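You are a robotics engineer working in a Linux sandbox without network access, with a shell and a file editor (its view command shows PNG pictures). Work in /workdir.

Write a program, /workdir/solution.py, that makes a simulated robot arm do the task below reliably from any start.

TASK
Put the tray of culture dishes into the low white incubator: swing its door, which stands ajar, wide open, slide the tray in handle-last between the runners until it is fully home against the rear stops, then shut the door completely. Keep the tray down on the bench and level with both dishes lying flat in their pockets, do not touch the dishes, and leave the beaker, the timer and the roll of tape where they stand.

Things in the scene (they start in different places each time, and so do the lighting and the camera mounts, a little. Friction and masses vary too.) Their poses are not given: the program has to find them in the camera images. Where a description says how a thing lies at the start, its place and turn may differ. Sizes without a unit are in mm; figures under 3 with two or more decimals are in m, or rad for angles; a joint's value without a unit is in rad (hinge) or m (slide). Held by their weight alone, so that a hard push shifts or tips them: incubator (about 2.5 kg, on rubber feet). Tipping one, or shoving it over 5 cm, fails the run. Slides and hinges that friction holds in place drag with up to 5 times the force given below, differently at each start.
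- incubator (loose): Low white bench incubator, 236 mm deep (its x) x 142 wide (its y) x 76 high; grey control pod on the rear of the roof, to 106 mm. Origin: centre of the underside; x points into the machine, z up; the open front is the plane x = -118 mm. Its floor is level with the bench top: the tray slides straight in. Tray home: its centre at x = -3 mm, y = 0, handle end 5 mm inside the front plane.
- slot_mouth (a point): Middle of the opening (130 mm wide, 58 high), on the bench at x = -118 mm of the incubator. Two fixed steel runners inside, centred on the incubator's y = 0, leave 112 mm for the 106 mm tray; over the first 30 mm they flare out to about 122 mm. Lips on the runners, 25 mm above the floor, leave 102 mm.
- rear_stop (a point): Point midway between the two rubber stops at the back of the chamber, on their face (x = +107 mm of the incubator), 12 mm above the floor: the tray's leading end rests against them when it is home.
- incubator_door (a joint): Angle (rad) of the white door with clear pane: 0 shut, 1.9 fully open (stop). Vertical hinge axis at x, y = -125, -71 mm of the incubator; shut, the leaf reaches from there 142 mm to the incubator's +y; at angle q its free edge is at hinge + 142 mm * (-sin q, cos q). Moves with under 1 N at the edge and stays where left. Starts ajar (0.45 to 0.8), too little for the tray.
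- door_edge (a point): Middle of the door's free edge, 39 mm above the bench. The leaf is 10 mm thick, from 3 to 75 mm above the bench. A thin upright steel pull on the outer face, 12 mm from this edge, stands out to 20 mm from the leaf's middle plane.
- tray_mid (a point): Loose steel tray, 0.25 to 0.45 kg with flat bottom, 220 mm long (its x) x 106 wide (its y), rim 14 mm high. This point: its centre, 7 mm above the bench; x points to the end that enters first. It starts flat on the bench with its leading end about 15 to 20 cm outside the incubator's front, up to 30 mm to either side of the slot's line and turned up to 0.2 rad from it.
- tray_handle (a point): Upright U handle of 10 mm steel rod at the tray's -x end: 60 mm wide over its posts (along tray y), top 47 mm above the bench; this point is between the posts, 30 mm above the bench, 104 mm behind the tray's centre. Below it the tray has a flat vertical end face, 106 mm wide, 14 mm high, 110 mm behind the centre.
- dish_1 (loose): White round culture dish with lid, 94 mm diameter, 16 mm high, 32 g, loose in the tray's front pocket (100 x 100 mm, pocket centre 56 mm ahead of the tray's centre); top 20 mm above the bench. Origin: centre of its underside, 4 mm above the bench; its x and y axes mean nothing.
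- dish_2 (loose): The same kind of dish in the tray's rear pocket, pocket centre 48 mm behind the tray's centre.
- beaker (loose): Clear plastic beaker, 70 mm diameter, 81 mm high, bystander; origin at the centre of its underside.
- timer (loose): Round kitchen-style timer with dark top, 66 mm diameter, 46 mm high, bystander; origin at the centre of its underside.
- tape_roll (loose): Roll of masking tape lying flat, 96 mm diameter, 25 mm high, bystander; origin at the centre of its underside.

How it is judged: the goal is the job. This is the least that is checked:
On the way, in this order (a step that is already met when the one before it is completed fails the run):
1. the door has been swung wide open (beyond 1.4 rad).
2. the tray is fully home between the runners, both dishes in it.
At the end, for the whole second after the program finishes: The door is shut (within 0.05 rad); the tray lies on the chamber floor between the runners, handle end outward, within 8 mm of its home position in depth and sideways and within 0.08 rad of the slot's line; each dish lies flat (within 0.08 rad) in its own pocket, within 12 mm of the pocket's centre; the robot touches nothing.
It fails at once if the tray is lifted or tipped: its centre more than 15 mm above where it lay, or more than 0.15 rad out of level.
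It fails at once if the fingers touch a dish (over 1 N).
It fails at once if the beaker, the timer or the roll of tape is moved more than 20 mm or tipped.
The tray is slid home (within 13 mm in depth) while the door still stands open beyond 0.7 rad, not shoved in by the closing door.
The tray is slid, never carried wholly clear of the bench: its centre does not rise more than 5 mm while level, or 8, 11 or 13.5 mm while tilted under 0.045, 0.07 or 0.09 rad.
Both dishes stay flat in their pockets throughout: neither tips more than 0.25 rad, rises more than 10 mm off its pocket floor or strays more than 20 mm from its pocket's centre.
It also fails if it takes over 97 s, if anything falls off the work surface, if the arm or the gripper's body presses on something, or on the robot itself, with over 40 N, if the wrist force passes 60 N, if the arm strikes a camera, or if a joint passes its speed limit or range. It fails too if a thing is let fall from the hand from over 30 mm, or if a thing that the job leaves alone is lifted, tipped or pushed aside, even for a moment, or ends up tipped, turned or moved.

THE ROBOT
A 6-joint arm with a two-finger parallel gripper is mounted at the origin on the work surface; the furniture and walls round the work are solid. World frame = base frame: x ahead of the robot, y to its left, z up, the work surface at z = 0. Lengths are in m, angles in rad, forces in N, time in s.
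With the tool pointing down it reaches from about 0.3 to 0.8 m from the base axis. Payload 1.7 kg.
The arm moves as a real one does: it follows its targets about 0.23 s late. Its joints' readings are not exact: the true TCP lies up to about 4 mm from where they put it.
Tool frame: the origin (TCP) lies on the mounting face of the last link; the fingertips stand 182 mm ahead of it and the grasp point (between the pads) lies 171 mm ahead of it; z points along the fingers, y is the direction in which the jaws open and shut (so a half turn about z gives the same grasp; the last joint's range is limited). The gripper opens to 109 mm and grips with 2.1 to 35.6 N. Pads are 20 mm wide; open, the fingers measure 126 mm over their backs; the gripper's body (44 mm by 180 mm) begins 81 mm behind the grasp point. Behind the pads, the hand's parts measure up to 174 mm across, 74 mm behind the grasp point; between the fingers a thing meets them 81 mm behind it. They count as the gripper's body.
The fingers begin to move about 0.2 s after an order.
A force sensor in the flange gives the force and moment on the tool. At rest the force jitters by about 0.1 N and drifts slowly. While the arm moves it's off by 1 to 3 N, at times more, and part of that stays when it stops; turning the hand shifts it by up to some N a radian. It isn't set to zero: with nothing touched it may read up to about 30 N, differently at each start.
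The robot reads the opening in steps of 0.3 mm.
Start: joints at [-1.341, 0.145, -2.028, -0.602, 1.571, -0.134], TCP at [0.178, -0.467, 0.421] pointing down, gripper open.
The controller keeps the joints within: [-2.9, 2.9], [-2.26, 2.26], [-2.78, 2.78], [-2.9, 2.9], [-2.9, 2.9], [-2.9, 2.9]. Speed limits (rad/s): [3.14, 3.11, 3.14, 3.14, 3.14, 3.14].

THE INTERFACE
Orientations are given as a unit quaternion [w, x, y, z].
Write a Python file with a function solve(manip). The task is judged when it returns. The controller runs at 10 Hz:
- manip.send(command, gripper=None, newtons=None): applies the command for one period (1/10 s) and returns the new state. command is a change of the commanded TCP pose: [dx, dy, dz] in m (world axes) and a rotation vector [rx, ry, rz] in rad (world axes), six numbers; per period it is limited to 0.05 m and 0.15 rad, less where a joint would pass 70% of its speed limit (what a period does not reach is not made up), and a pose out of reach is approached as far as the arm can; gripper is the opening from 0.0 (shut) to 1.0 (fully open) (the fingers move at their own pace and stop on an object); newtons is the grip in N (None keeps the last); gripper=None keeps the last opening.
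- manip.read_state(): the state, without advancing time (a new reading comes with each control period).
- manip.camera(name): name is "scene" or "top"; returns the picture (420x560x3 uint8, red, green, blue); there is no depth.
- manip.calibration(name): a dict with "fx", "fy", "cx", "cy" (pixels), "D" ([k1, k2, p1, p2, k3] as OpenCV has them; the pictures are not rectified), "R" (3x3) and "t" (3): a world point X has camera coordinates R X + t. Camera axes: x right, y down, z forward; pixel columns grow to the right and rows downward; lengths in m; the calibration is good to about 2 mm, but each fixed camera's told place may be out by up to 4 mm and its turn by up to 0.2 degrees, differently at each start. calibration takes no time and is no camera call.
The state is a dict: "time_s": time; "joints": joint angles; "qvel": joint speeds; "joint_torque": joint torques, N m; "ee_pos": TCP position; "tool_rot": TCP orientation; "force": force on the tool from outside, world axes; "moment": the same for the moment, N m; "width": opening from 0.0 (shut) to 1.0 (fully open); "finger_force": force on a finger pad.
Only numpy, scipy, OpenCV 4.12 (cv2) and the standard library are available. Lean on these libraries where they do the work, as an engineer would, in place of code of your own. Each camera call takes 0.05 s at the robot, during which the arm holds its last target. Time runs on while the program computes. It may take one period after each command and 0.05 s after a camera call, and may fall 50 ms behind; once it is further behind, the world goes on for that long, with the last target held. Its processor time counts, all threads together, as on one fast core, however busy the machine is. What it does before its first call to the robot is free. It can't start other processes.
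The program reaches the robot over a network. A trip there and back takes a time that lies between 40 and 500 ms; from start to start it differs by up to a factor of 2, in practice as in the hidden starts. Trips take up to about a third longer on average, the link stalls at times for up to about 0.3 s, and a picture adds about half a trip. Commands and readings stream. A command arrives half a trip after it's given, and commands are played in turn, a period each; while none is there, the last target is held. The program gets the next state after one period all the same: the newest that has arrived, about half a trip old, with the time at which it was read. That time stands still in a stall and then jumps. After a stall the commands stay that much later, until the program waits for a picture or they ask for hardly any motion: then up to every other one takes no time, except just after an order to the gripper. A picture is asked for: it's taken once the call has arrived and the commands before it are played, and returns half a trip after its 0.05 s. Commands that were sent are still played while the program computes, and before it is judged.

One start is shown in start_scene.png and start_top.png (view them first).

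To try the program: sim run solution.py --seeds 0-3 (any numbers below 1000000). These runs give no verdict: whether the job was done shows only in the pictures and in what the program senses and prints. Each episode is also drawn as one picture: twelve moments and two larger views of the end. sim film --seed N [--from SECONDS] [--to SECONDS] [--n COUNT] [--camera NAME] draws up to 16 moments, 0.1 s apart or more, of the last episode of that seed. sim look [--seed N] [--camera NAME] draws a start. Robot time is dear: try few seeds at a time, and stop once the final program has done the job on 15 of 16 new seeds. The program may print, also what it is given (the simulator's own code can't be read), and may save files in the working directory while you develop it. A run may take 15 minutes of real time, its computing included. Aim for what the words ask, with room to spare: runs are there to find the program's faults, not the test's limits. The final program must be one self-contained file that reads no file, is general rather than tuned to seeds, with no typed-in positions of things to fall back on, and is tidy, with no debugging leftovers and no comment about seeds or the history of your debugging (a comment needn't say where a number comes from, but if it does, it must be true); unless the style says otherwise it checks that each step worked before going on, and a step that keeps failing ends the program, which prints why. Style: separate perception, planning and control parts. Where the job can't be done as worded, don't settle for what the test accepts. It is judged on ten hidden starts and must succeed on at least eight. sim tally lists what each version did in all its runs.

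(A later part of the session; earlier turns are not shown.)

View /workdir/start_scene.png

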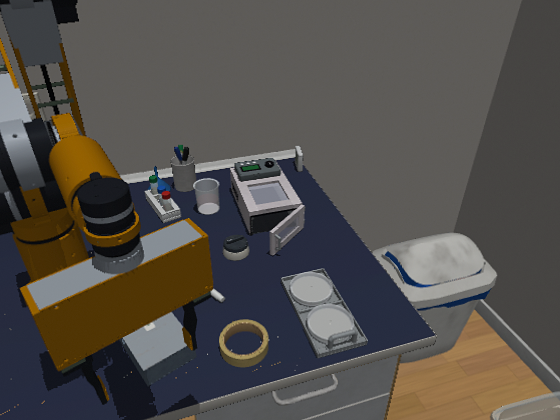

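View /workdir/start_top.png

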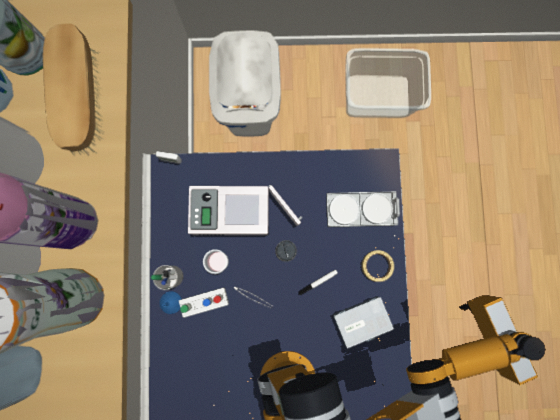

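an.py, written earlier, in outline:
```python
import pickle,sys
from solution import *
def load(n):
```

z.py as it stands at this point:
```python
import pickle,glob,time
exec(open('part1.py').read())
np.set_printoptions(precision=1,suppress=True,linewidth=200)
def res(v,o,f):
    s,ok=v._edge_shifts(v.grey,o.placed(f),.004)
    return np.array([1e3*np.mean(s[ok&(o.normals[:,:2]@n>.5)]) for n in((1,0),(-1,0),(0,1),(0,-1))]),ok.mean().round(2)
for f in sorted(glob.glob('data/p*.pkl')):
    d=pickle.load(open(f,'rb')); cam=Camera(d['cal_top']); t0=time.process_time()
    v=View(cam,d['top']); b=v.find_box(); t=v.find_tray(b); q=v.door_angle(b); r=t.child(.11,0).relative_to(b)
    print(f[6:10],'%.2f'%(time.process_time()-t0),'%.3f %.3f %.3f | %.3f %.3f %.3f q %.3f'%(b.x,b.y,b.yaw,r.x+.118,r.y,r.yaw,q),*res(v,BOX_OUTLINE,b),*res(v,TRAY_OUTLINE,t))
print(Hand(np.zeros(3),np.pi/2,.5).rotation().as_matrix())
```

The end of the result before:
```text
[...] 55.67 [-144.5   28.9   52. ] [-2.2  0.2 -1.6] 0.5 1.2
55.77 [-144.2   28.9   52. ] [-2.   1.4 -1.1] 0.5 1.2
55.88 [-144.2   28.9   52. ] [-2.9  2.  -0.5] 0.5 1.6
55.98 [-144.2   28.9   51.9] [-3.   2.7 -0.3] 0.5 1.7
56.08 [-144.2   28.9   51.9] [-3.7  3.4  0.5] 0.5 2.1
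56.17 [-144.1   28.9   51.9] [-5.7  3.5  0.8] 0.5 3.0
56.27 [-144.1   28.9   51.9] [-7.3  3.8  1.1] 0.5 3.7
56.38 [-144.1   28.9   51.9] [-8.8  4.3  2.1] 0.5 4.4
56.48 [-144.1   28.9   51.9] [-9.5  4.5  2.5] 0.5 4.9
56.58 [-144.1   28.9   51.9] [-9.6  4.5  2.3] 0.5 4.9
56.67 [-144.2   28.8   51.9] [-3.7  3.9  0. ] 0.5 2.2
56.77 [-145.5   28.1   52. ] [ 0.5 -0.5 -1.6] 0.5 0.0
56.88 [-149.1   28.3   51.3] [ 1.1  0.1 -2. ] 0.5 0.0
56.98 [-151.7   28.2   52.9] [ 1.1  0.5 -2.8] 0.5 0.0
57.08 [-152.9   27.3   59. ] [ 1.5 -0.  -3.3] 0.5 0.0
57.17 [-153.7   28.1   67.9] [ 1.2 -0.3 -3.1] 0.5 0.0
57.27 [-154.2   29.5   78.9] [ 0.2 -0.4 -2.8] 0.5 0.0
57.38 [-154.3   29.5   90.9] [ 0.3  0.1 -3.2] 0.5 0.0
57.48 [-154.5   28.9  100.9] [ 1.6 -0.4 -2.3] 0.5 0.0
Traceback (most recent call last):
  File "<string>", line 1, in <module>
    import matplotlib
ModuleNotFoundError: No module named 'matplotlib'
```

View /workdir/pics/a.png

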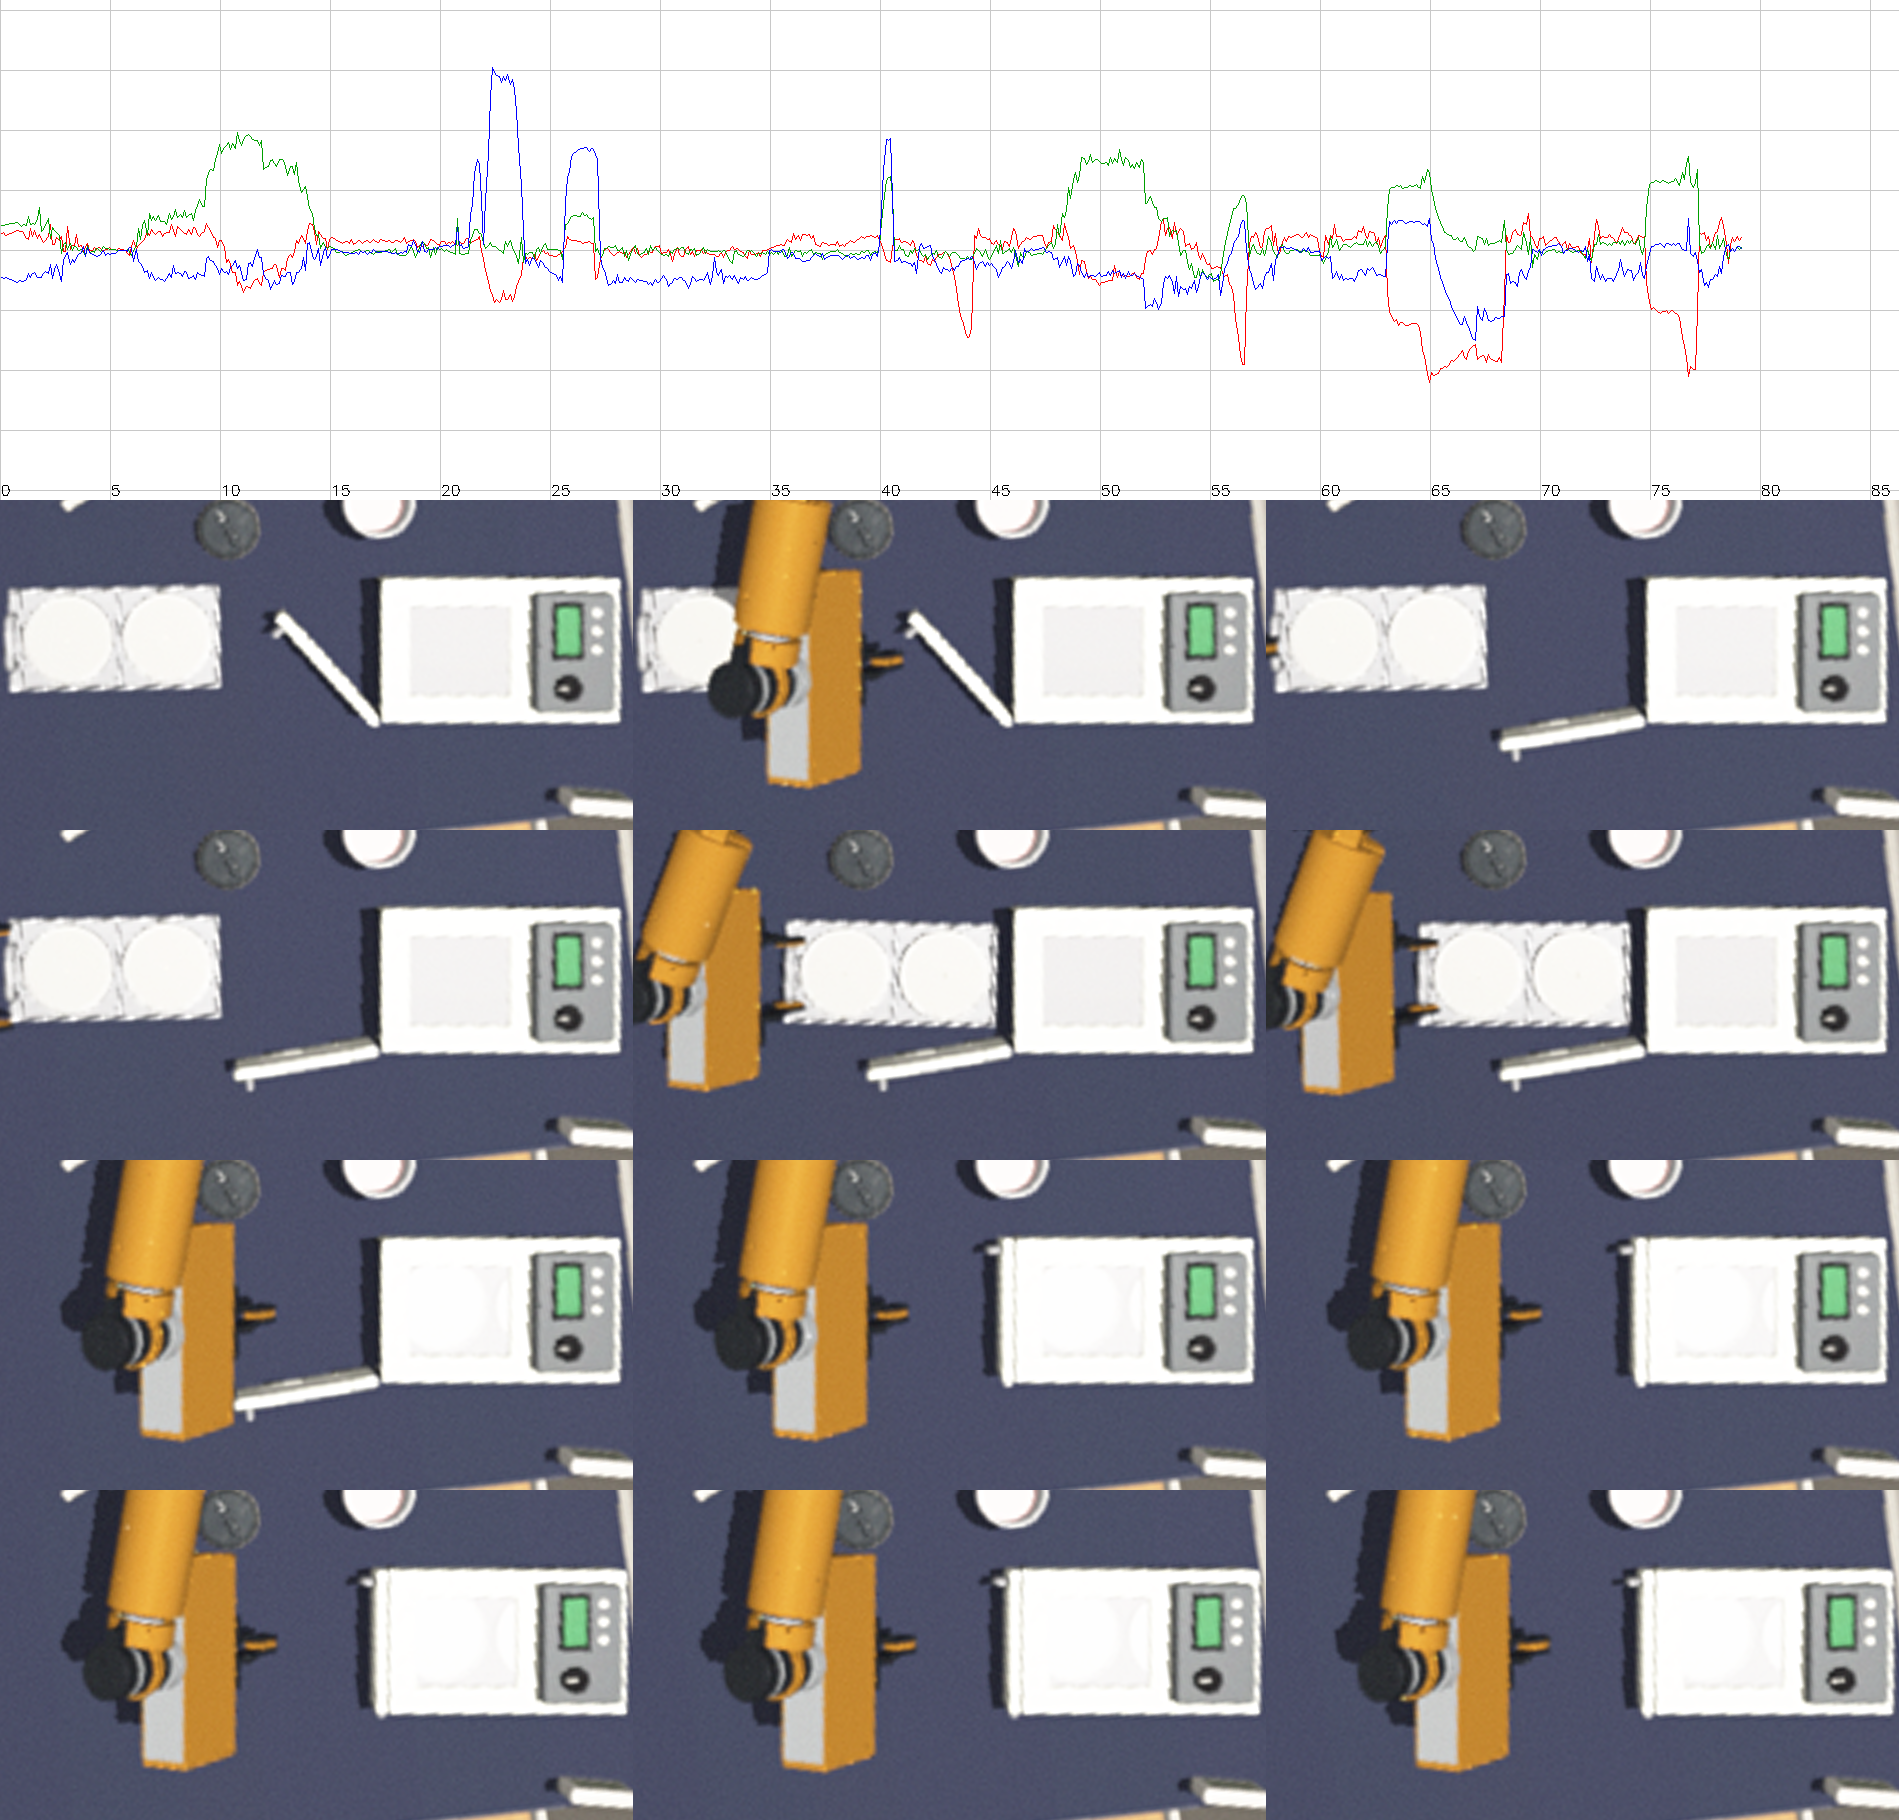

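```bash
cd /workdir; cat > z.py <<'E'
from an import *
log,pics,cam,b,sc=load('03768673')
h=hand(log[pics[1][0]][0]); sh=View(cam,pics[1][1]).hand_shift(h); cam.position-=sh; b=Frame(b.x-sh[0],b.y-sh[1],b.yaw)
def ov(img,segs,c,r=45,k=10):
    u0=np.round(cam.project(c[None])[0]).astype(int)-r
    im=cv2.resize(img[u0[1]:u0[1]+2*r,u0[0]:u0[0]+2*r,::-1],None,fx=k,fy=k,interpolation=cv2.INTER_NEAREST)
    for s in segs: cv2.polylines(im,[((cam.project(np.array(s))-u0+.5)*k).astype(np.int32)],False,(0,0,255))
    return im
T=lambda *p:[h.tool_point(q) for q in p]
a=ov(pics[1][1],[T((-.022,-.09,.09),(-.022,.09,.09),(-.022,.09,.015),(-.022,-.09,.015),(-.022,-.09,.09)),T((-.022,.09,.015),(.022,.09,.015),(.022,-.09,.015),(-.022,-.09,.015)),T((-.01,-.004,.152),(-.01,-.004,.182),(-.01,.004,.182),(-.01,.004,.152),(-.01,-.004,.152))],h.tool_point((0,0,.09)))
B=lambda z,*p:[np.append(b.point(q),z) for q in p]
c=ov(pics[7][1],[B(.076,(-.118,-.071),(.118,-.071),(.118,.071),(-.118,.071),(-.118,-.071)),B(.075,(-.13,-.071),(-.13,.071))],B(.07,(-.03,0))[0])
cv2.imwrite('pics/a.png',np.hstack([a,c]))
for k in (6,7):
  v=View(cam,pics[k][1]); xs=np.arange(-.145,-.11,.002)
  print((xs*1e3).round())
  for y in(-.05,-.02,.01,.04): print(cam.sample(v.grey,np.array(B(.075,*[(x,y) for x in xs]))).round())
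print(cam.position,b)
E
python3 z.py; python3 an.py 03768673 20.5-27.5 | tail -70 ; python3 z.py >/dev/null
```

View /workdir/pics/a.png

```text
[-145. -143. -141. -139. -137. -135. -133. -131. -129. -127. -125. -123. -121. -119. -117. -115. -113. -111.]
[ 88.  87.  85.  77.  61.  43.  43.  44.  45.  43.  40.  37.  83. 150. 238. 251. 255. 255.]
[ 88.  88.  81.  69.  52.  44.  42.  41.  42.  44.  41.  55.  89. 180. 239. 254. 255. 255.]
[ 86.  86.  79.  64.  42.  42.  42.  43.  42.  41.  39.  52. 100. 192. 233. 255. 255. 255.]
[ 86.  84.  78.  57.  45.  41.  43.  43.  42.  40.  41.  46. 110. 180. 246. 254. 255. 255.]
[-145. -143. -141. -139. -137. -135. -133. -131. -129. -127. -125. -123. -121. -119. -117. -115. -113. -111.]
[ 42.  42.  44.  55.  77. 108. 152. 199. 248. 253. 255. 255. 240. 233. 236. 248. 255. 255.]
[ 41.  40.  42.  49.  82. 123. 172. 219. 246. 255. 255. 253. 250. 237. 237. 253. 255. 255.]
[ 44.  42.  43.  54.  77. 119. 169. 226. 246. 255. 255. 253. 246. 231. 244. 254. 255. 255.]
[ 43.  43.  43.  56.  82. 121. 177. 222. 252. 255. 255. 254. 245. 241. 246. 252. 255. 255.]
[0.4 0.  1.4] Frame(x=np.float64(0.5159371166857802), y=np.float64(0.2727908232745518), yaw=np.float64(1.4512176267313914))
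59.6 box 1.4 0.0 0.0004 door 0.044
70.4 box 0.2 -1.2 -0.0009 door -0.052
71.5 box 0.2 -1.2 -0.0011 door -0.052
the door is not to be seen
20.58 [-492.     4.3   27.9] [ 0.7 -0.2  0.3] 84.1 0.0
20.68 [-492.     4.3   27.9] [ 0.4 -0.4  0.4] 74.2 0.0
20.78 [-492.1    4.2   27.9] [0.4 2.6 1.9] 59.6 13.0
20.88 [-492.     4.2   27.9] [ 0.6 -0.3  0.4] 59.6 12.0
20.98 [-492.     4.2   27.9] [ 0.6 -0.4  0.4] 59.6 12.0
21.08 [-492.     4.2   28. ] [ 0.6 -0.3  0.2] 59.6 12.0
21.18 [-492.     4.2   28. ] [ 0.9 -0.3  0.2] 59.6 12.0
21.28 [-492.     4.2   27.9] [ 0.9 -0.3  0.3] 59.6 12.0
21.38 [-492.     4.2   27.9] [0.5 0.8 2.9] 59.6 12.0
21.48 [-492.1    3.7   27.9] [0.7 1.2 3.8] 59.6 12.0
21.58 [-492.1    2.9   27.9] [0.8 1.7 6.4] 59.6 12.0
21.68 [-492.1    2.2   27.9] [0.9 1.7 7.5] 59.6 12.0
21.78 [-492.2    1.8   27.9] [1.1 1.4 7.2] 59.6 12.0
21.88 [-492.1    1.4   27.9] [-0.2  1.3  4.2] 59.6 12.0
21.98 [-491.2    0.8   27.9] [-0.7  0.6  0.5] 59.6 12.0
22.08 [-488.9    0.2   27.9] [-1.7  0.1  4.1] 59.6 12.0
22.18 [-486.1   -0.3   27.9] [-2.6  0.3  8.1] 59.6 12.0
22.28 [-483.    -0.9   27.8] [-3.5  0.7 12.7] 59.6 12.0
22.38 [-479.3   -1.4   27.7] [-3.7  0.3 15.2] 59.6 12.0
22.48 [-474.7   -1.6   27.7] [-4.4  0.3 14.8] 59.6 12.0
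22.58 [-469.5   -1.6   27.7] [-4.1  0.2 14.5] 59.6 12.0
22.68 [-463.9   -1.6   27.7] [-4.4 -0.  14.5] 59.6 12.0
22.78 [-457.8   -1.6   27.7] [-4.2 -0.1 14. ] 59.6 12.0
22.88 [-451.4   -1.6   27.7] [-3.3 -0.3 14.4] 59.6 12.0
22.98 [-444.7   -1.6   27.7] [-4.1  0.7 14.1] 59.6 12.0
23.08 [-437.8   -1.6   27.7] [-4.1  0.3 14.7] 59.6 12.0
23.18 [-430.7   -1.6   27.7] [-3.7  0.8 13.8] 59.6 12.0
23.28 [-423.5   -1.6   27.7] [-4.3  0.2 14.2] 59.6 12.0
23.38 [-416.2   -1.5   27.7] [-3.9 -0.1 13.4] 59.6 12.0
23.48 [-408.9   -1.3   27.7] [-3.  -0.4 11.5] 59.6 12.0
23.58 [-401.6   -1.    27.7] [-2.7 -1.1  8.6] 59.6 12.0
23.68 [-394.4   -0.6   27.7] [-2.   1.1  5.4] 59.6 12.0
23.78 [-387.4   -0.    27.8] [-0.6 -1.   1.6] 59.6 12.0
23.88 [-380.4    0.5   27.8] [-0.6 -0.3 -1.1] 59.6 12.0
23.98 [-374.1    0.5   27.8] [-0.8 -0.4 -0.8] 59.6 12.0
24.08 [-368.3    0.5   27.8] [-0.6 -0.2 -1.3] 59.6 12.0
24.18 [-362.9    0.4   27.8] [-0.7 -0.2 -0.7] 59.6 12.0
24.28 [-358.     0.4   27.8] [-0.4 -0.7 -0.8] 59.6 12.0
24.38 [-353.7    0.4   27.8] [-0.8  0.  -1. ] 59.6 12.0
24.48 [-350.1    0.5   27.8] [-0.6  0.2 -1.5] 59.6 12.0
24.58 [-347.1    0.5   27.8] [-0.2 -0.3 -0.9] 59.6 12.0
24.68 [-344.8    0.5   27.8] [-0.   0.3 -1.2] 59.6 12.0
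24.78 [-343.4    0.5   27.8] [-0.3  0.5 -1.5] 59.6 12.0
24.88 [-342.6    0.5   27.8] [-0.2  0.1 -1.5] 59.6 12.0
24.98 [-342.3    0.5   27.8] [-0.4  0.1 -1.8] 59.6 12.0
25.28 [-342.     0.5   27.8] [-0.6  0.  -2.1] 59.6 12.0
25.38 [-342.     0.5   27.8] [-0.3 -0.  -2.5] 59.6 12.0
25.48 [-341.9    0.5   27.8] [-0.3 -0.1 -2.2] 59.6 12.0
25.58 [-341.6    0.5   27.8] [-0.2 -0.8 -2.7] 59.6 12.0
25.68 [-341.4   -0.2   27.7] [0.2 2.2 4. ] 59.6 12.0
25.78 [-341.5   -1.3   27.7] [1.1 2.2 6.1] 59.6 12.0
25.88 [-341.6   -1.9   27.7] [0.9 2.5 6.6] 59.6 12.0
25.98 [-341.7   -2.1   27.7] [0.8 2.8 7.8] 59.6 12.0
26.08 [-341.7   -2.2   27.7] [0.8 2.9 8.1] 59.6 12.0
26.38 [-341.7   -2.3   27.7] [0.7 2.8 8.4] 59.6 12.0
26.48 [-341.7   -2.3   27.7] [0.5 3.1 8.5] 59.6 12.0
26.57 [-341.7   -2.3   27.7] [0.6 2.9 8.5] 59.6 12.0
26.68 [-341.7   -2.3   27.7] [0.6 3.  8.5] 59.6 12.0
26.77 [-341.7   -2.3   27.7] [0.7 2.7 8.2] 59.6 12.0
26.88 [-341.7   -2.3   27.7] [0.5 2.6 8.5] 59.6 12.0
26.98 [-341.7   -2.3   27.7] [0.6 2.7 8.3] 59.6 12.0
27.07 [-341.4   -2.4   27.7] [-2.4 -0.1  8. ] 59.6 12.0
27.18 [-340.2   -2.4   27.7] [-2.3  0.1  7.6] 59.6 12.0
27.27 [-338.7   -2.5   27.8] [-0.8 -0.6 -0.6] 59.6 12.0
27.38 [-336.8   -2.1   27.8] [-0.4 -0.5 -1.5] 59.6 12.0
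27.48 [-334.9   -1.6   27.9] [ 0.   0.1 -1.7] 59.6 12.0
```

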